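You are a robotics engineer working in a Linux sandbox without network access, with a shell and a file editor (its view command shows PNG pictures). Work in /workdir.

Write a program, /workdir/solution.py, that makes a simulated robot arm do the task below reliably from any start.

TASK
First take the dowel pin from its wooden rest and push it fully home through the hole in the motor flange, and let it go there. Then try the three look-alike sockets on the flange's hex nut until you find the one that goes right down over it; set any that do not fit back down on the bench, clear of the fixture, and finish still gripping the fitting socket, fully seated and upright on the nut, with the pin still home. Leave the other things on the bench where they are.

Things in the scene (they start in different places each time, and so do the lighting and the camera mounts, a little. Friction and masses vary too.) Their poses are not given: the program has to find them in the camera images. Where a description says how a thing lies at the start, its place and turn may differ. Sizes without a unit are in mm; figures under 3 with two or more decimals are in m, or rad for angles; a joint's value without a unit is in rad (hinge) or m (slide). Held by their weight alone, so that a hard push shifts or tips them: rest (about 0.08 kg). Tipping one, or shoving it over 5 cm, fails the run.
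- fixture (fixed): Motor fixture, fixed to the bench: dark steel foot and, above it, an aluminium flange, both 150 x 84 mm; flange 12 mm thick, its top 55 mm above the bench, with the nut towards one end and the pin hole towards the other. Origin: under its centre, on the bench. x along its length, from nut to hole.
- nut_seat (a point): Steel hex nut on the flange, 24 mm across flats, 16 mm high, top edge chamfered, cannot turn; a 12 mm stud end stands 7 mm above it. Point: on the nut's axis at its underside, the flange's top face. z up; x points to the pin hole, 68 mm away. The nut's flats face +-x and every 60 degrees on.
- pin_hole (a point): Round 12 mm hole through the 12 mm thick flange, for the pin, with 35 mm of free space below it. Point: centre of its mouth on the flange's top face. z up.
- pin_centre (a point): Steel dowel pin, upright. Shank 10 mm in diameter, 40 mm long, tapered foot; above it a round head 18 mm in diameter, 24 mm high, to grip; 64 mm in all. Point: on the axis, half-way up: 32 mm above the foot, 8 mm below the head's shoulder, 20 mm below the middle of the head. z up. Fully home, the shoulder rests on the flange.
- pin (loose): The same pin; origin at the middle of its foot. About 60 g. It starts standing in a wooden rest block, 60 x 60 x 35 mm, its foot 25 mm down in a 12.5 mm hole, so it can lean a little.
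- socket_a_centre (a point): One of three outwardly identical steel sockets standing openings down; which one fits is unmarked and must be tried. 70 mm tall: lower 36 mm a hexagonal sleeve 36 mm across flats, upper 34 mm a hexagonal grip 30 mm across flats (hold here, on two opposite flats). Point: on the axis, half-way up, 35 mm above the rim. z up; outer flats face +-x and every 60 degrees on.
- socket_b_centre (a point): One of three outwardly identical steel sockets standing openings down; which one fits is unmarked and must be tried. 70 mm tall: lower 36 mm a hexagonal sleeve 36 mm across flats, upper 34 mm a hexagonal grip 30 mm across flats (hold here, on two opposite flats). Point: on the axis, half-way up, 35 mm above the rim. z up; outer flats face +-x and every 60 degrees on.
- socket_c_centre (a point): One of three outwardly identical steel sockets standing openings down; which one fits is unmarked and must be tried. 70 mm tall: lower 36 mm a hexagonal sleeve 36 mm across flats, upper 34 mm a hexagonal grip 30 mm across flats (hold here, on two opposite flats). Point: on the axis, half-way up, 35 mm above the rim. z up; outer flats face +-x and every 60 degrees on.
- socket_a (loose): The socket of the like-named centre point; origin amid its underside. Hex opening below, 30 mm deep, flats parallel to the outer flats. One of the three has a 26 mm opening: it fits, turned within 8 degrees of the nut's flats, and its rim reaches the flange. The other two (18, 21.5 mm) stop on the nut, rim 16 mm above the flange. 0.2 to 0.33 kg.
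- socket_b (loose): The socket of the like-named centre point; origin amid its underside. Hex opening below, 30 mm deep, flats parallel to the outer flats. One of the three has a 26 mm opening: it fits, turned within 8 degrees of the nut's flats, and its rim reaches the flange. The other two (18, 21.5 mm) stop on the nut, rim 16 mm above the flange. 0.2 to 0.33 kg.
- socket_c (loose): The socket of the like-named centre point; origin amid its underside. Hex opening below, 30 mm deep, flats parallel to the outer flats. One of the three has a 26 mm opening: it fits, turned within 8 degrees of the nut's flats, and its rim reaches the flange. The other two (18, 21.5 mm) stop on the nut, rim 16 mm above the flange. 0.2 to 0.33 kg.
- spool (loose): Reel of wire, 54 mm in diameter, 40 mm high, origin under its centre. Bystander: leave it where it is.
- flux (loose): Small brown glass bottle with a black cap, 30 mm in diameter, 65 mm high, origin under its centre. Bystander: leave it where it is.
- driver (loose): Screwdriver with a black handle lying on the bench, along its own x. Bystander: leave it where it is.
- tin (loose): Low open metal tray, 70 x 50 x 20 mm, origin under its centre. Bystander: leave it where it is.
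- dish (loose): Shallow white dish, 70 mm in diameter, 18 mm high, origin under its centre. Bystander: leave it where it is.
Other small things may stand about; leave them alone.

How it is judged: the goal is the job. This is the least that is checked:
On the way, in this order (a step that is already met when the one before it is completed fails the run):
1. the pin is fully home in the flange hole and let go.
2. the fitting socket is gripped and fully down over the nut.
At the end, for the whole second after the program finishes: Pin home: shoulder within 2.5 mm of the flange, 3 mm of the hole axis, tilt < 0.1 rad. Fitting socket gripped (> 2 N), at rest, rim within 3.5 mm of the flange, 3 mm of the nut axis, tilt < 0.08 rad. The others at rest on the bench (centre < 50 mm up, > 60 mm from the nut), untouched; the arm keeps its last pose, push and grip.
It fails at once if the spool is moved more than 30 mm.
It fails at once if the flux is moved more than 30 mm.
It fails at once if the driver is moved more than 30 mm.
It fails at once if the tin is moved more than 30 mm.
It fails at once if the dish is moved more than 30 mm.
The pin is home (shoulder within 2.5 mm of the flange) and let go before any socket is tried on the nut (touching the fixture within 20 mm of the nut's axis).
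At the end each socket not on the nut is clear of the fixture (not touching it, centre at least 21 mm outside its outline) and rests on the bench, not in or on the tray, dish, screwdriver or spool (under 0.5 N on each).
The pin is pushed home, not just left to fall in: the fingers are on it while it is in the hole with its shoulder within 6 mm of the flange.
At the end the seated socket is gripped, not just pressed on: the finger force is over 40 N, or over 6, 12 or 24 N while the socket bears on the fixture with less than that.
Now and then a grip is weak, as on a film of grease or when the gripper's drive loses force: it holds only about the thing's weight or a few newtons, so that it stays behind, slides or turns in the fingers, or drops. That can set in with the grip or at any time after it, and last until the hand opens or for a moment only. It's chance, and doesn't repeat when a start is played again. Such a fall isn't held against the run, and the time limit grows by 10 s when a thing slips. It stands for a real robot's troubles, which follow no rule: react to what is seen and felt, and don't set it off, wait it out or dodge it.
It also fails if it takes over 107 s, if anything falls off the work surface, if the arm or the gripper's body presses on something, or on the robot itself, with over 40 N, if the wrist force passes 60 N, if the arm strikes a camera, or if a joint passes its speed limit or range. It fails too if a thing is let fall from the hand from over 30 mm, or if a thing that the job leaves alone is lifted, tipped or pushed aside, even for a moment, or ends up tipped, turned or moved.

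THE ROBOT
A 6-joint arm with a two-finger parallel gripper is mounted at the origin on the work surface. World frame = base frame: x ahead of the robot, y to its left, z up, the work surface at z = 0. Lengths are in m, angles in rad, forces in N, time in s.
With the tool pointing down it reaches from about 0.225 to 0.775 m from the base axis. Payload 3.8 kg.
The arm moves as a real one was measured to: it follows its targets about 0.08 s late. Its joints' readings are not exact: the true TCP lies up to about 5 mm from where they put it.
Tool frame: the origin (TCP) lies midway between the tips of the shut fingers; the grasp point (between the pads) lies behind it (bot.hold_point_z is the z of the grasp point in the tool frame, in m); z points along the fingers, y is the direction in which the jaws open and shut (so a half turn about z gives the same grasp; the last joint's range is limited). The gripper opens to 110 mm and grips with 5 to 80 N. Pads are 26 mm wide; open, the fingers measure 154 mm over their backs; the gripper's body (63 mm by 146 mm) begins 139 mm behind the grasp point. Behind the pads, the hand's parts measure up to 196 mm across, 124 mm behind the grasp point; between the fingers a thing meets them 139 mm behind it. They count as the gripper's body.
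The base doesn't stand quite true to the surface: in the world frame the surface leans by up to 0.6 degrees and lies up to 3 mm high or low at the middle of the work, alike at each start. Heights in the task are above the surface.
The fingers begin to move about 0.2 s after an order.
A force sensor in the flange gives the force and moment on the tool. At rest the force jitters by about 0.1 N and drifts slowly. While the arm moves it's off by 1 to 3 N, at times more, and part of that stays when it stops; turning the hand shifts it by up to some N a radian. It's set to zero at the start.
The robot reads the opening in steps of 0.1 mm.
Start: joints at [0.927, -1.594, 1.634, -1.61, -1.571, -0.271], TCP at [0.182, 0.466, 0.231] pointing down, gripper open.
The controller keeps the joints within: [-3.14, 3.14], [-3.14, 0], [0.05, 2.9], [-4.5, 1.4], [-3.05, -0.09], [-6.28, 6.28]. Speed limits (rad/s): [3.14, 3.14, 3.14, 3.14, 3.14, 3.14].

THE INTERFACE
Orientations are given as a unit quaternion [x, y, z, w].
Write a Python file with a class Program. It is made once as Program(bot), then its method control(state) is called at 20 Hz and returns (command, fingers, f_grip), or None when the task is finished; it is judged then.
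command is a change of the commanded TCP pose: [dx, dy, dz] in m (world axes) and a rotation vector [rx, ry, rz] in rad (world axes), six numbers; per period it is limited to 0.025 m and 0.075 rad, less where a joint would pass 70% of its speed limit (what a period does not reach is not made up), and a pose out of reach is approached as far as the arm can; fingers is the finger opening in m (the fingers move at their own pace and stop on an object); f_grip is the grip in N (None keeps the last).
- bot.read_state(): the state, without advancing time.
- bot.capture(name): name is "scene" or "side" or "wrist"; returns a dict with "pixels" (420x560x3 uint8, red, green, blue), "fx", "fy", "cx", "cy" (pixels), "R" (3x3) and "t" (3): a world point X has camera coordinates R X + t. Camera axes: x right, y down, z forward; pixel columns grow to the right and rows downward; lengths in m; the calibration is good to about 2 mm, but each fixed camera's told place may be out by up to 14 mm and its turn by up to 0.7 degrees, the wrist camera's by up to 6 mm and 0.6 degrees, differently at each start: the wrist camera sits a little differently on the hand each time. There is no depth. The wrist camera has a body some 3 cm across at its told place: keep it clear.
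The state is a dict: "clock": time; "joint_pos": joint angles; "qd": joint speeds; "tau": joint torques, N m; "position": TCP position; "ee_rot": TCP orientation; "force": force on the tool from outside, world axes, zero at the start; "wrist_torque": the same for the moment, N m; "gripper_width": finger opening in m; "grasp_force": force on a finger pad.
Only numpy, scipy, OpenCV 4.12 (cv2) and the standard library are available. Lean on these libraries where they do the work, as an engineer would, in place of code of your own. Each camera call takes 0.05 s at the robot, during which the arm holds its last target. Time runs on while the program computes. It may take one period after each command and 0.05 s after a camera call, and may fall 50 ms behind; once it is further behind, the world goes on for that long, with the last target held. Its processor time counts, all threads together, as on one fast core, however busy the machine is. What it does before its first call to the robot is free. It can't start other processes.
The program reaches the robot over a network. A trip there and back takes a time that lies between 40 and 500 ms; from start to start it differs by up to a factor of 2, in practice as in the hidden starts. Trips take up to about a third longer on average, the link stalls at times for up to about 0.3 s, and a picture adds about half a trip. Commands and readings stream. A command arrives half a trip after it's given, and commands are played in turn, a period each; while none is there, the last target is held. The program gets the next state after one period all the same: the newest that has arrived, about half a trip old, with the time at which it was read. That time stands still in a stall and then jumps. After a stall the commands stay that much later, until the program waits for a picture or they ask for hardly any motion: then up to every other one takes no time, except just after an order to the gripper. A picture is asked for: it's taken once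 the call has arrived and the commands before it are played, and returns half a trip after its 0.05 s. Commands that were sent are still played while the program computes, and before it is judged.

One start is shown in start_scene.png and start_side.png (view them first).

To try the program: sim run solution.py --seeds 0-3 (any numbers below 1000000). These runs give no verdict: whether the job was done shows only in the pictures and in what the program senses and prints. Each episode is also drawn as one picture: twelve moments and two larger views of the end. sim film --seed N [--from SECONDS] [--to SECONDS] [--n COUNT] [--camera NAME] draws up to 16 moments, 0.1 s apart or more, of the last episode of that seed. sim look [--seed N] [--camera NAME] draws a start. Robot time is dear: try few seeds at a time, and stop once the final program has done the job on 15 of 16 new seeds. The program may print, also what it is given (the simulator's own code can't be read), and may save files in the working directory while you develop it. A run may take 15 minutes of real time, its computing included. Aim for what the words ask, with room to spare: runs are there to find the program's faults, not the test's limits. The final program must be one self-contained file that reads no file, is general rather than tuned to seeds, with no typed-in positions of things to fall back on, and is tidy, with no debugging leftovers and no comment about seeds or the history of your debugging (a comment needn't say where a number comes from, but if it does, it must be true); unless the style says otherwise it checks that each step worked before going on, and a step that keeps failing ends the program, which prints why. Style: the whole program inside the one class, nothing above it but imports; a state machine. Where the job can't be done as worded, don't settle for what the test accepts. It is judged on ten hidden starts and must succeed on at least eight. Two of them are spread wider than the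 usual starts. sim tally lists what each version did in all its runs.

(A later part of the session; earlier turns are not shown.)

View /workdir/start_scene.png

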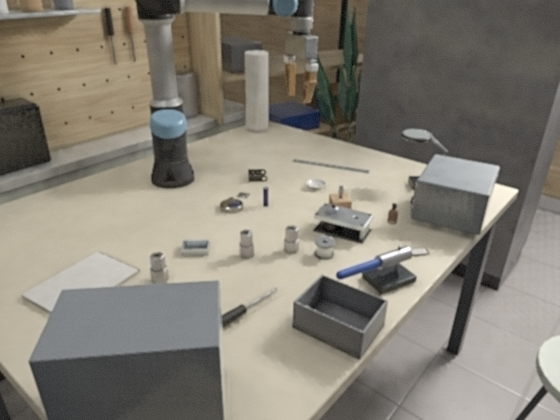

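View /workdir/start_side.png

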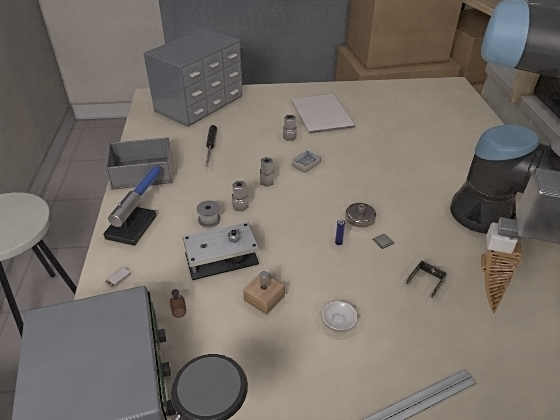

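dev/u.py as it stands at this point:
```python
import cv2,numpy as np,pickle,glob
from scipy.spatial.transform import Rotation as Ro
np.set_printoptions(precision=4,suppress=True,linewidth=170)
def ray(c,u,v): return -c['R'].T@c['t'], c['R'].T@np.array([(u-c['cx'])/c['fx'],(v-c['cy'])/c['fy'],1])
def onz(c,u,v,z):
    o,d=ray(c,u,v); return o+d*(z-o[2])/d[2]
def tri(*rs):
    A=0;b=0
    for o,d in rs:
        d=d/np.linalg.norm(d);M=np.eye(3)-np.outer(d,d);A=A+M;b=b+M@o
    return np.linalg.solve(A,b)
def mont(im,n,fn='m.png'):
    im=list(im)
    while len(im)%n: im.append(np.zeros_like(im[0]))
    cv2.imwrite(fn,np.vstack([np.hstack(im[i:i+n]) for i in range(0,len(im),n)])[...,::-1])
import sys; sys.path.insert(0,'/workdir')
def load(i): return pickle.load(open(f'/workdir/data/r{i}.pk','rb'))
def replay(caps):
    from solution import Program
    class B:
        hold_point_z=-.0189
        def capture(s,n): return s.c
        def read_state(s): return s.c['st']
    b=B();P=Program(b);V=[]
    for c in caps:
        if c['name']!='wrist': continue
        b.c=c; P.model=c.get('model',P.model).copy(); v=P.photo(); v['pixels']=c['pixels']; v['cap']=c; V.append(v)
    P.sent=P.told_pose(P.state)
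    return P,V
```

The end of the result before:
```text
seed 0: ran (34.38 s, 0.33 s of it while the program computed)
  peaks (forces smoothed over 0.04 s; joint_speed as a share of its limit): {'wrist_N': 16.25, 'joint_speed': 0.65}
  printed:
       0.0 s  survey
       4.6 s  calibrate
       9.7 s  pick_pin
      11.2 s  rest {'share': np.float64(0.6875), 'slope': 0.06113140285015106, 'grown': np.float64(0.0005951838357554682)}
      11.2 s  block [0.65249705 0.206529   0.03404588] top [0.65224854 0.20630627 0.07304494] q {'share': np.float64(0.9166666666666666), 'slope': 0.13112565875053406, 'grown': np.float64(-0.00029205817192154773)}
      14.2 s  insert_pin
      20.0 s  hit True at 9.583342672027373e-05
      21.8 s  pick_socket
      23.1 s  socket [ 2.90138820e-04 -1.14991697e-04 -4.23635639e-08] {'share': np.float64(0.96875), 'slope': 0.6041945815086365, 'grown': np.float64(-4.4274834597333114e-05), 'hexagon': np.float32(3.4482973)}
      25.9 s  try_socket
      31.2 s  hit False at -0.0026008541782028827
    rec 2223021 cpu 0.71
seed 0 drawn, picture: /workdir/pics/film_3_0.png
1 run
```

```bash
cd /workdir/dev; cat > show.py <<'E'
from u import *
caps,log,said=load(sys.argv[1]);a,b=float(sys.argv[2]),float(sys.argv[3])
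ims=[]
for c in caps:
    if a<=c['st']['clock']<=b:
        im=c['pixels']
        if len(sys.argv)>4: im=cv2.resize(im[150:330,150:330],(420,420),interpolation=cv2.INTER_CUBIC)
        im=cv2.convertScaleAbs(im,alpha=1.3);cv2.putText(im,f"{c['st']['clock']:.1f} {c['step']}",(4,16),0,.55,(255,255,0),1);ims.append(im)
mont(ims,4 if len(sys.argv)>4 else 3,'../m.png')
E
cat > tr.py <<'E'
from u import *
caps,log,said=load(sys.argv[1]);a,b=float(sys.argv[2]),float(sys.argv[3]);k=int(sys.argv[4]) if len(sys.argv)>4 else 1
for l in log[::k]:
    if a<=l['clock']<=b: print(f"{l['clock']:.2f} z {l['position'][2]*1e3:.2f} err",((l['sent'][:3,3]-l['position'])*1e3).round(2),'F',l['force'].round(1),'T',l['wrist_torque'].round(2),f"w {l['gripper_width']*1e3:.1f} g {l['grasp_force']:.1f} o {l['open']} {l['grip']}")
E
python3 show.py 2223021 10 40 z; python3 tr.py 2223021 12 13.3; echo; python3 tr.py 2223021 16 21 2;echo; python3 tr.py 2223021 23.6 34 2
```

View /workdir/m.png

View /workdir/pics/film_3_0.png

```text
12.02 z 80.05 err [ -0.05  -0.12 -22.36] F [-3.7 -0.7  0.4] T [-0.    0.12 -0.02] w 40.0 g 0.0 o 0.04 25.0
12.08 z 75.79 err [ -0.12  -0.05 -21.68] F [-3.6  0.2  1. ] T [ 0.02  0.1  -0.01] w 40.0 g 0.0 o 0.04 25.0
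12.12 z 72.36 err [ -0.14  -0.01 -20.67] F [-3.2 -0.2  0.5] T [ 0.    0.11 -0.01] w 40.0 g 0.0 o 0.04 25.0
12.17 z 68.55 err [ -0.12   0.02 -17.76] F [-4.  -0.  -0.4] T [ 0.02  0.12 -0.01] w 40.0 g 0.0 o 0.04 25.0
12.22 z 63.85 err [ -0.09   0.03 -13.05] F [-4.   0.   0.3] T [ 0.02  0.13 -0.02] w 40.0 g 0.0 o 0.0 25.0
12.28 z 58.70 err [-0.02  0.02 -7.89] F [-4.4  0.8 -0.2] T [0.01 0.15 0.01] w 40.0 g 0.0 o 0.0 25.0
12.32 z 55.56 err [ 0.04  0.02 -4.75] F [-3.6  0.6 -0.5] T [ 0.02  0.11 -0.  ] w 40.0 g 0.0 o 0.0 25.0
12.38 z 52.12 err [ 0.07  0.02 -1.31] F [-4.2  0.2 -0.2] T [-0.    0.11  0.  ] w 40.0 g 0.0 o 0.0 25.0
12.43 z 50.95 err [ 0.14  0.02 -0.14] F [-4.   0.3 -0.5] T [ 0.02  0.12 -0.01] w 40.0 g 0.0 o 0.0 25.0
12.47 z 50.73 err [0.12 0.01 0.08] F [-3.8  0.4 -0.1] T [ 0.01  0.12 -0.01] w 40.0 g 0.0 o 0.0 25.0
12.53 z 50.72 err [0.03 0.01 0.09] F [-3.6  0.2 -0. ] T [ 0.02  0.11 -0.02] w 40.0 g 0.0 o 0.0 25.0
12.57 z 50.76 err [0.   0.   0.06] F [-3.5  0.2  0.3] T [-0.    0.11 -0.01] w 38.4 g 0.0 o 0.0 25.0
12.62 z 50.80 err [-0.    0.    0.02] F [-3.5  0.2  0.1] T [0.03 0.11 0.01] w 25.8 g 0.0 o 0.0 25.0
12.66 z 50.81 err [ 0.   -0.    0.01] F [-3.5  0.4  0.4] T [ 0.02  0.17 -0.01] w 14.8 g 27.2 o 0.0 25.0
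12.72 z 50.82 err [-0. -0. -0.] F [-3.6  0.4  0. ] T [ 0.03  0.11 -0.01] w 14.9 g 25.0 o 0.0 25.0
12.78 z 50.81 err [ 0.   -0.    0.01] F [-3.7  0.2 -0.1] T [0.   0.08 0.02] w 14.9 g 25.0 o 0.0 25.0
12.82 z 50.81 err [0.   0.   0.01] F [-3.4  0.3 -0.1] T [-0.    0.09 -0.02] w 14.9 g 25.0 o 0.0 25.0
12.88 z 50.81 err [0.   0.   0.01] F [-3.4  0.3  0.1] T [ 0.02  0.1  -0.01] w 14.9 g 25.0 o 0.0 25.0
12.93 z 50.81 err [ 0.   -0.01  0.01] F [-3.5  0.3 -0.1] T [ 0.01  0.09 -0.02] w 14.9 g 25.0 o 0.0 25.0
12.97 z 50.81 err [0.   0.   0.01] F [-3.5  0.1  0.1] T [ 0.02  0.09 -0.  ] w 14.9 g 25.0 o 0.0 25.0
13.03 z 50.82 err [-0.   -0.   -0.01] F [-3.5  0.1 -0.1] T [0.03 0.11 0.  ] w 14.9 g 25.0 o 0.0 25.0
13.07 z 50.81 err [-0.   -0.01  1.99] F [-3.4  0.2 -0.3] T [ 0.01  0.08 -0.01] w 14.9 g 25.0 o 0.0 25.0

16.00 z 128.33 err [ -0.07   0.2  -29.62] F [-3.8  0.2  1.4] T [0.02 0.12 0.  ] w 14.9 g 25.0 o 0.0 25.0
16.11 z 115.90 err [ -0.18   0.18 -18.76] F [-3.9 -0.1  0.2] T [-0.01  0.12 -0.01] w 14.9 g 25.0 o 0.0 25.0
16.19 z 105.32 err [-0.02  0.05 -8.17] F [-3.  -0.2 -1.5] T [ 0.01  0.12 -0.  ] w 14.9 g 25.0 o 0.0 25.0
16.58 z 97.11 err [-0.   -0.   -0.94] F [-4.   0.2 -0.2] T [ 0.01  0.14 -0.02] w 14.9 g 25.0 o 0.0 25.0
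16.69 z 97.10 err [ 0.01  0.01 -1.93] F [-4.3  0.4 -0.3] T [-0.    0.15 -0.  ] w 14.9 g 25.0 o 0.0 25.0
16.79 z 96.55 err [ 0.01  0.01 -2.38] F [-4.  -0.1 -0.9] T [ 0.    0.12 -0.  ] w 14.9 g 25.0 o 0.0 25.0
16.88 z 95.65 err [ 0.04 -0.   -2.48] F [-3.3 -0.1 -0.2] T [ 0.    0.11 -0.01] w 14.9 g 25.0 o 0.0 25.0
16.99 z 94.68 err [ 0.04 -0.01 -2.5 ] F [-3.6 -0.4 -0.3] T [-0.    0.12 -0.01] w 14.9 g 25.0 o 0.0 25.0
17.09 z 93.72 err [ 0.03 -0.   -2.55] F [-3.6  0.   0.3] T [-0.    0.1  -0.01] w 14.9 g 25.0 o 0.0 25.0
17.19 z 92.73 err [ 0.03 -0.   -2.55] F [-3.7  0.1 -0.3] T [ 0.01  0.11 -0.02] w 14.9 g 25.0 o 0.0 25.0
17.29 z 91.73 err [ 0.03 -0.   -2.55] F [-3.7 -0.4 -0.5] T [0.   0.12 0.  ] w 14.9 g 25.0 o 0.0 25.0
17.39 z 90.73 err [ 0.03 -0.   -2.55] F [-3.4 -0.6 -0.4] T [-0.01  0.12 -0.02] w 14.9 g 25.0 o 0.0 25.0
17.49 z 89.73 err [ 0.03 -0.01 -1.55] F [-3.9 -0.8 -0.8] T [-0.02  0.13 -0.03] w 14.9 g 25.0 o 0.0 25.0
17.59 z 88.73 err [ 0.03 -0.02 -0.55] F [-4.1 -0.1 -1.1] T [-0.01  0.14 -0.02] w 14.9 g 25.0 o 0.0 25.0
17.69 z 88.15 err [ 0.07 -0.03 -1.44] F [-4.2 -0.3 -1.3] T [-0.    0.15 -0.01] w 14.9 g 25.0 o 0.0 25.0
17.79 z 88.13 err [ 0.05  0.   -4.37] F [-4.3 -0.2 -1.2] T [-0.02  0.14  0.  ] w 14.9 g 25.0 o 0.0 25.0
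17.89 z 87.89 err [-0.01  0.04 -7.08] F [-4.   0.2 -0.5] T [ 0.    0.12 -0.  ] w 14.9 g 25.0 o 0.0 25.0
17.98 z 85.74 err [-0.01  0.04 -7.89] F [-4.1 -0.  -0.2] T [-0.    0.14 -0.  ] w 14.9 g 25.0 o 0.0 25.0
18.09 z 82.53 err [ 0.02  0.03 -7.62] F [-3.9  0.1  0.2] T [ 0.01  0.12 -0.01] w 14.9 g 25.0 o 0.0 25.0
18.19 z 79.58 err [ 0.02  0.04 -7.61] F [-4.2 -0.4 -0.6] T [ 0.01  0.14 -0.01] w 14.9 g 25.0 o 0.0 25.0
18.29 z 76.63 err [ 0.02  0.03 -7.6 ] F [-3.2 -0.1 -0.4] T [-0.01  0.1  -0.01] w 14.9 g 25.0 o 0.0 25.0
18.39 z 73.68 err [ 0.03  0.03 -7.6 ] F [-3.6 -0.3 -0. ] T [-0.01  0.11 -0.01] w 14.9 g 25.0 o 0.0 25.0
18.48 z 70.99 err [ 0.02  0.04 -7.86] F [-3.5 -0.2 -0.3] T [-0.    0.11 -0.01] w 14.9 g 25.0 o 0.0 25.0
18.59 z 67.79 err [ 0.02  0.03 -7.61] F [-3.9  0.2  0.1] T [ 0.02  0.11 -0.01] w 14.9 g 25.0 o 0.0 25.0
18.69 z 64.85 err [ 0.02  0.04 -7.61] F [-4.1  0.3 -0.5] T [0.01 0.13 0.01] w 14.9 g 25.0 o 0.0 25.0
18.79 z 61.90 err [ 0.01  0.02 -4.66] F [-3.6  0.3 -0.3] T [ 0.02  0.12 -0.01] w 14.9 g 25.0 o 0.0 25.0
18.89 z 58.95 err [ 0.01  0.   -1.7 ] F [-3.  -0.2 -0.2] T [-0.01  0.09 -0.02] w 14.9 g 25.0 o 0.0 25.0
18.99 z 57.25 err [ 0.12 -0.04 -0.29] F [-3.5 -0.5 -0.8] T [-0.01  0.12 -0.  ] w 14.9 g 25.0 o 0.0 25.0
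19.10 z 57.18 err [ 0.05 -0.02 -0.82] F [-3.1 -0.3 -0.5] T [-0.03  0.12 -0.  ] w 14.9 g 25.0 o 0.0 25.0
19.19 z 57.15 err [ 0.03 -0.01 -1.39] F [-3.5 -0.2 -0.4] T [-0.01  0.11 -0.01] w 14.9 g 25.0 o 0.0 25.0
19.29 z 56.67 err [ 0.04 -0.02 -1.51] F [-3.6 -0.3 -0.7] T [ 0.01  0.11 -0.02] w 14.9 g 25.0 o 0.0 25.0
19.38 z 56.17 err [ 0.04 -0.02 -1.61] F [-3.9 -0.2 -1. ] T [-0.    0.14 -0.02] w 14.9 g 25.0 o 0.0 25.0
19.49 z 55.47 err [ 0.04 -0.01 -1.5 ] F [-3.4 -0.2 -0.5] T [ 0.02  0.12 -0.01] w 14.9 g 25.0 o 0.0 25.0
19.59 z 54.88 err [ 0.04 -0.01 -1.51] F [-3.3  0.4 -0.5] T [0.01 0.11 0.01] w 14.9 g 25.0 o 0.0 25.0
19.69 z 54.31 err [ 0.01 -0.   -1.54] F [-4.4  0.6  4.3] T [ 0.16  0.45 -0.01] w 14.9 g 25.0 o 0.0 25.0
19.80 z 54.15 err [-0.31  0.12  0.09] F [-5.9  1.5 11.4] T [ 0.32  0.91 -0.02] w 14.9 g 25.0 o 0.0 25.0
19.89 z 54.00 err [-0.56  0.22  0.24] F [-7.4  1.6 17.4] T [ 0.46  1.35 -0.02] w 14.9 g 25.0 o 0.0 25.0
19.98 z 54.36 err [-0.4   0.15 -0.13] F [-3.6  0.   1. ] T [-0.01  0.05 -0.01] w 14.9 g 25.0 o 0.0 25.0
20.09 z 54.36 err [-0.14  0.05 -0.12] F [-3.2  0.5  1.2] T [-0.    0.02 -0.01] w 14.9 g 25.0 o 0.0 25.0
20.18 z 54.36 err [-0.12  0.05 -0.12] F [-3.2  0.5  1.4] T [-0.01 -0.    0.  ] w 14.9 g 25.0 o 0.04 25.0
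20.53 z 54.36 err [-0.12  0.05 -0.12] F [-3.   0.6  1.4] T [-0.01 -0.   -0.  ] w 14.9 g 25.0 o 0.04 25.0
20.63 z 54.36 err [-0.12  0.05 -0.12] F [-3.2  0.3  1.3] T [-0.01  0.01  0.01] w 14.9 g 25.0 o 0.04 25.0
20.73 z 54.36 err [-0.12  0.05 -0.12] F [-3.2  0.7  1.5] T [-0.02  0.01  0.02] w 14.9 g 25.0 o 0.04 25.0
20.82 z 54.30 err [-0.05  0.01 -0.06] F [-3.7  0.2  0.4] T [ 0.03  0.11 -0.01] w 26.6 g 0.0 o 0.04 25.0
20.94 z 54.25 err [-0.01 -0.02  2.05] F [-3.6  0.2  0.3] T [ 0.    0.12 -0.01] w 38.9 g 0.0 o 0.04 25.0

23.62 z 71.49 err [ -0.02   0.31 -31.6 ] F [-6.  -0.6 -0.1] T [-0.    0.21 -0.02] w 46.0 g 0.0 o 0.046 25.0
23.73 z 56.27 err [ -0.03   0.21 -20.11] F [-5.8 -0.7  0.2] T [-0.03  0.2  -0.  ] w 46.0 g 0.0 o 0.046 25.0
23.81 z 46.51 err [  0.05   0.06 -10.32] F [-5.3 -0.2 -0.5] T [ 0.    0.2  -0.01] w 46.0 g 0.0 o 0.0 25.0
23.93 z 38.03 err [ 0.07 -0.04 -1.81] F [-5.5 -0.6 -0.9] T [ 0.01  0.19 -0.  ] w 46.0 g 0.0 o 0.0 25.0
24.02 z 36.20 err [ 0.06 -0.05  0.02] F [-5.7 -0.3 -0.5] T [-0.01  0.18 -0.03] w 46.0 g 0.0 o 0.0 25.0
24.06 z 36.15 err [ 0.03 -0.02  0.07] F [-5.6 -0.6 -0.5] T [-0.03  0.17 -0.02] w 46.0 g 0.0 o 0.0 25.0
24.06 z 36.15 err [ 0.03 -0.02  0.07] F [-5.6 -0.6 -0.5] T [-0.03  0.17 -0.02] w 46.0 g 0.0 o 0.0 25.0
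24.32 z 36.21 err [-0.01 -0.    0.01] F [-5.2 -0.7 -0.6] T [-0.07  0.11  0.01] w 28.0 g 25.0 o 0.0 25.0
24.43 z 36.22 err [-0.01  0.    0.  ] F [-5.1 -0.7 -0.7] T [-0.07  0.11 -0.02] w 28.0 g 25.0 o 0.0 25.0
24.52 z 36.22 err [-0.01 -0.    0.  ] F [-5.2 -0.8 -0.8] T [-0.09  0.1   0.01] w 28.0 g 25.0 o 0.0 25.0
24.62 z 36.21 err [-0.01 -0.01  1.88] F [-5.  -0.9 -0.7] T [-0.06  0.11  0.01] w 28.0 g 25.0 o 0.0 25.0
24.97 z 36.22 err [-0.05 -0.07 14.84] F [-5.3 -0.5 -0.4] T [-0.03  0.11 -0.01] w 28.4 g 18.8 o 0.0 25.0
25.07 z 36.85 err [ 0.09 -0.33 35.1 ] F [-5.1 -0.5 -3.6] T [-0.05  0.1   0.02] w 28.4 g 18.8 o 0.0 25.0
25.17 z 43.41 err [ 0.22 -0.55 52.06] F [-5.5 -0.7 -4.3] T [-0.02  0.13 -0.02] w 28.0 g 18.8 o 0.0 25.0
25.27 z 59.04 err [ 0.28 -0.65 57.27] F [-5.7 -1.5 -3.8] T [-0.04  0.25 -0.  ] w 26.1 g 18.7 o 0.0 25.0
25.37 z 81.31 err [ 0.05 -0.38 47.92] F [-5.7 -1.   0.1] T [-0.03  0.17 -0.01] w 4.2 g 0.0 o 0.0 25.0
25.47 z 104.07 err [-0.02 -0.18 26.98] F [-5.4 -0.5  0.1] T [-0.03  0.18 -0.01] w 0.5 g 0.0 o 0.0 25.0
25.57 z 122.04 err [-0.09  0.    8.97] F [-5.1 -1.1 -0.1] T [-0.04  0.2  -0.01] w 0.4 g 0.0 o 0.0 25.0
25.91 z 131.02 err [3.74 6.83 0.03] F [-6.  -0.5 -0. ] T [-0.02  0.19 -0.  ] w 0.4 g 0.0 o 0.0 25.0
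26.01 z 131.01 err [13.4  24.76  0.19] F [-5.9 -0.8 -0.1] T [-0.02  0.22 -0.01] w 0.4 g 0.0 o 0.0 25.0
26.12 z 131.02 err [24.95 46.37  0.4 ] F [-6.8 -3.3 -0.1] T [-0.34  0.36 -0.02] w 0.4 g 0.0 o 0.0 25.0
26.20 z 131.09 err [34.29 63.92  0.55] F [-7.5 -3.2 -1.3] T [-0.28  0.31 -0.02] w 0.4 g 0.0 o 0.0 25.0
26.31 z 131.28 err [36.94 69.06  0.58] F [-7.1 -2.8 -0.3] T [-0.27  0.32 -0.01] w 0.4 g 0.0 o 0.0 25.0
26.41 z 131.54 err [34.91 65.48  0.51] F [-6.7 -2.6 -0.1] T [-0.11  0.27 -0.01] w 0.4 g 0.0 o 0.0 25.0
26.51 z 131.80 err [26.93 50.63  0.34] F [-6.9 -1.2 -0. ] T [-0.01  0.23 -0.  ] w 0.4 g 0.0 o 0.0 25.0
26.60 z 132.00 err [15.46 29.11  0.15] F [-8.  -1.2  0.2] T [0.06 0.18 0.  ] w 0.4 g 0.0 o 0.0 25.0
26.71 z 132.13 err [4.67 8.71 0.02] F [-7.6 -0.9 -0.4] T [0.15 0.15 0.01] w 0.4 g 0.0 o 0.0 25.0
27.23 z 132.15 err [-0.02 -0.05 -4.17] F [-8.6 -2.7 -0.5] T [-0.1   0.28  0.  ] w 0.4 g 0.0 o 0.0 25.0
27.34 z 132.14 err [  0.    -0.01 -12.73] F [-8.4 -2.8  0.1] T [-0.08  0.3  -0.01] w 0.4 g 0.0 o 0.0 25.0
27.44 z 130.16 err [ -0.11   0.13 -17.85] F [-8.4 -2.4  0.7] T [-0.07  0.27 -0.  ] w 0.4 g 0.0 o 0.0 25.0
27.54 z 123.86 err [ -0.18   0.13 -12.71] F [-7.9 -2.1  0.7] T [-0.07  0.27 -0.  ] w 0.4 g 0.0 o 0.0 25.0
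27.64 z 115.75 err [-0.04  0.04 -4.58] F [-8.4 -2.1 -0.4] T [-0.06  0.28  0.  ] w 0.4 g 0.0 o 0.0 25.0
27.74 z 111.58 err [ 0.08 -0.02 -0.39] F [-8.4 -2.5 -0.7] T [-0.07  0.28  0.  ] w 0.4 g 0.0 o 0.0 25.0
27.84 z 111.13 err [ 0.01 -0.01 -0.24] F [-8.5 -2.5  0.1] T [-0.08  0.28  0.02] w 0.4 g 0.0 o 0.0 25.0
27.94 z 111.17 err [-0.   -0.   -0.87] F [-8.5 -2.6  0.2] T [-0.07  0.3   0.01] w 0.4 g 0.0 o 0.0 25.0
28.04 z 111.13 err [-0.01  0.01 -1.43] F [-8.4 -2.5  0.5] T [-0.1   0.28  0.01] w 0.4 g 0.0 o 0.0 25.0
28.13 z 110.70 err [-0.01  0.01 -1.59] F [-8.6 -2.1  0.4] T [-0.07  0.29  0.02] w 0.4 g 0.0 o 0.0 25.0
28.24 z 110.06 err [-0.01  0.01 -1.54] F [-8.6 -2.4 -0.1] T [-0.07  0.28  0.01] w 0.4 g 0.0 o 0.0 25.0
28.34 z 109.47 err [-0.01  0.   -1.54] F [-8.3 -2.1  0.4] T [-0.08  0.27 -0.01] w 0.4 g 0.0 o 0.0 25.0
28.42 z 109.02 err [-0.01  0.01 -1.69] F [-8.5 -2.1  0.6] T [-0.07  0.26 -0.01] w 0.4 g 0.0 o 0.0 25.0
28.42 z 109.02 err [-0.01  0.01 -2.28] F [-8.5 -2.1  0.6] T [-0.07  0.26 -0.01] w 0.4 g 0.0 o 0.0 25.0
28.42 z 109.02 err [-0.    0.02 -2.87] F [-8.5 -2.1  0.6] T [-0.07  0.26 -0.01] w 0.4 g 0.0 o 0.0 25.0
28.74 z 107.93 err [ 0.    0.01 -2.37] F [-7.9 -2.3  0.1] T [-0.08  0.27 -0.01] w 0.4 g 0.0 o 0.0 25.0
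28.84 z 107.75 err [-0.02  0.01 -2.79] F [-7.9 -1.8  0. ] T [-0.07  0.28  0.01] w 0.4 g 0.0 o 0.0 25.0
28.94 z 107.20 err [-0.01  0.02 -2.83] F [-7.8 -2.2  0.5] T [-0.07  0.24  0.  ] w 0.4 g 0.0 o 0.0 25.0
29.04 z 106.61 err [-0.01  0.02 -2.82] F [-8.  -2.2  0.1] T [-0.09  0.25 -0.03] w 0.4 g 0.0 o 0.0 25.0
29.13 z 106.07 err [-0.01  0.02 -2.87] F [-8.2 -2.6  0.5] T [-0.08  0.27  0.01] w 0.4 g 0.0 o 0.0 25.0
29.25 z 105.38 err [-0.01  0.01 -2.18] F [-8.4 -2.4  0.1] T [-0.1   0.27  0.01] w 0.4 g 0.0 o 0.0 25.0
29.34 z 104.83 err [-0.01  0.01 -1.64] F [-8.1 -2.2  0.4] T [-0.09  0.27 -0.01] w 0.4 g 0.0 o 0.0 25.0
29.44 z 104.25 err [-0.02  0.02 -2.05] F [-8.2 -2.3 -0.1] T [-0.07  0.27 -0.01] w 0.4 g 0.0 o 0.0 25.0
29.55 z 103.60 err [-0.    0.02 -3.4 ] F [-8.4 -2.1 -0.1] T [-0.07  0.29 -0.  ] w 0.4 g 0.0 o 0.0 25.0
29.64 z 103.23 err [ 0.02  0.02 -5.03] F [-8.1 -2.2 -0.3] T [-0.08  0.28  0.01] w 0.4 g 0.0 o 0.0 25.0
29.74 z 102.62 err [-0.06  0.05 -6.42] F [-7.8 -1.8  0.3] T [-0.08  0.26  0.01] w 0.4 g 0.0 o 0.0 25.0
29.84 z 100.74 err [-0.02  0.04 -6.54] F [-8.2 -2.2  0.3] T [-0.07  0.27  0.  ] w 0.4 g 0.0 o 0.0 25.0
29.93 z 98.91 err [-0.02  0.02 -4.7 ] F [-8.3 -1.9  0.4] T [-0.05  0.3  -0.  ] w 0.4 g 0.0 o 0.0 25.0
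30.04 z 96.74 err [-0.03  0.03 -2.53] F [-8.1 -2.6  0.4] T [-0.08  0.26 -0.01] w 0.4 g 0.0 o 0.0 25.0
30.14 z 94.80 err [-0.01  0.01 -0.87] F [-8.  -2.1  0.5] T [-0.07  0.25 -0.  ] w 0.4 g 0.0 o 0.0 25.0
30.15 z 94.68 err [ 0.01  0.   -1.35] F [-8.2 -2.2  0.3] T [-0.07  0.26 -0.01] w 0.4 g 0.0 o 0.0 25.0
30.34 z 94.21 err [-0.    0.01 -1.46] F [-7.9 -1.9  0.6] T [-0.06  0.26 -0.  ] w 0.4 g 0.0 o 0.0 25.0
30.44 z 94.20 err [-0.    0.02 -2.04] F [-7.8 -2.   0.7] T [-0.07  0.26 -0.01] w 0.4 g 0.0 o 0.0 25.0
30.54 z 93.79 err [-0.01  0.02 -2.22] F [-7.9 -2.1  0.5] T [-0.06  0.26  0.01] w 0.4 g 0.0 o 0.0 25.0
30.63 z 93.25 err [-0.    0.01 -2.27] F [-8.2 -2.3  0.4] T [-0.06  0.27  0.01] w 0.4 g 0.0 o 0.0 25.0
30.74 z 92.61 err [-0.    0.01 -2.21] F [-8.4 -1.7  0.7] T [-0.07  0.26  0.01] w 0.4 g 0.0 o 0.0 25.0
30.84 z 92.02 err [-0.    0.01 -2.21] F [-7.9 -1.9  0.8] T [-0.06  0.28  0.01] w 0.4 g 0.0 o 0.0 25.0
30.93 z 91.54 err [-0.01  0.01 -2.31] F [-8.2 -2.3  1. ] T [-0.06  0.27  0.01] w 0.4 g 0.0 o 0.0 25.0
31.04 z 90.86 err [-0.01  0.01 -1.63] F [-8.  -2.5  0.4] T [-0.07  0.27 -0.  ] w 0.4 g 0.0 o 0.0 25.0
31.13 z 90.31 err [-0.01  0.   -1.08] F [-8.1 -2.4  0.6] T [-0.07  0.26 -0.  ] w 0.4 g 0.0 o 0.0 25.0
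31.25 z 89.63 err [-0.01  0.01 -0.4 ] F [-7.6 -2.2 -0. ] T [-0.09  0.25  0.01] w 0.4 g 0.0 o 0.0 25.0
31.34 z 89.26 err [ 0.01 -0.   -0.03] F [-8.  -2.4  0.3] T [-0.07  0.27  0.01] w 0.4 g 0.0 o 0.0 25.0
31.69 z 89.23 err [ 0. -0. -0.] F [-7.8 -2.2  0.2] T [-0.07  0.27 -0.01] w 0.4 g 0.0 o 0.0 60
31.79 z 89.23 err [ 0. -0.  0.] F [-7.9 -2.3  0.3] T [-0.07  0.24  0.01] w 0.4 g 0.0 o 0.0 60
31.82 z 89.23 err [ 0.  0. -0.] F [-7.7 -2.3  0.4] T [-0.08  0.26 -0.  ] w 0.4 g 0.0 o 0.0 60
31.82 z 89.23 err [ 0.  0. -0.] F [-7.7 -2.3  0.4] T [-0.08  0.26 -0.  ] w 0.4 g 0.0 o 0.0 60
32.09 z 89.24 err [-0.   -0.   -0.01] F [-7.7 -2.3  0.1] T [-0.09  0.27  0.01] w 0.4 g 0.0 o 0.0 60
32.19 z 89.23 err [-0.   -0.01 -0.  ] F [-7.9 -2.3  0.4] T [-0.07  0.24  0.  ] w 0.4 g 0.0 o 0.0 60
32.29 z 89.24 err [-0.   -0.   -0.01] F [-7.7 -2.3  0.3] T [-0.07  0.25  0.  ] w 0.4 g 0.0 o 0.0 60
32.39 z 89.24 err [-0.    0.   -0.01] F [-7.7 -2.2  0.4] T [-0.08  0.25  0.01] w 0.4 g 0.0 o 0.0 60
32.49 z 89.23 err [ 0.  0. -0.] F [-7.7 -2.3  0.2] T [-0.07  0.25 -0.01] w 0.4 g 0.0 o 0.0 60
32.59 z 89.23 err [ 0.  0. -0.] F [-7.9 -2.5  0.4] T [-0.07  0.27  0.01] w 0.4 g 0.0 o 0.0 60
32.69 z 89.23 err [ 0. -0. -0.] F [-8.2 -2.5  0.3] T [-0.07  0.26 -0.  ] w 0.4 g 0.0 o 0.0 60
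32.79 z 89.23 err [ 0.  0. -0.] F [-8.  -2.5  0.5] T [-0.08  0.24  0.01] w 0.4 g 0.0 o 0.0 60
```

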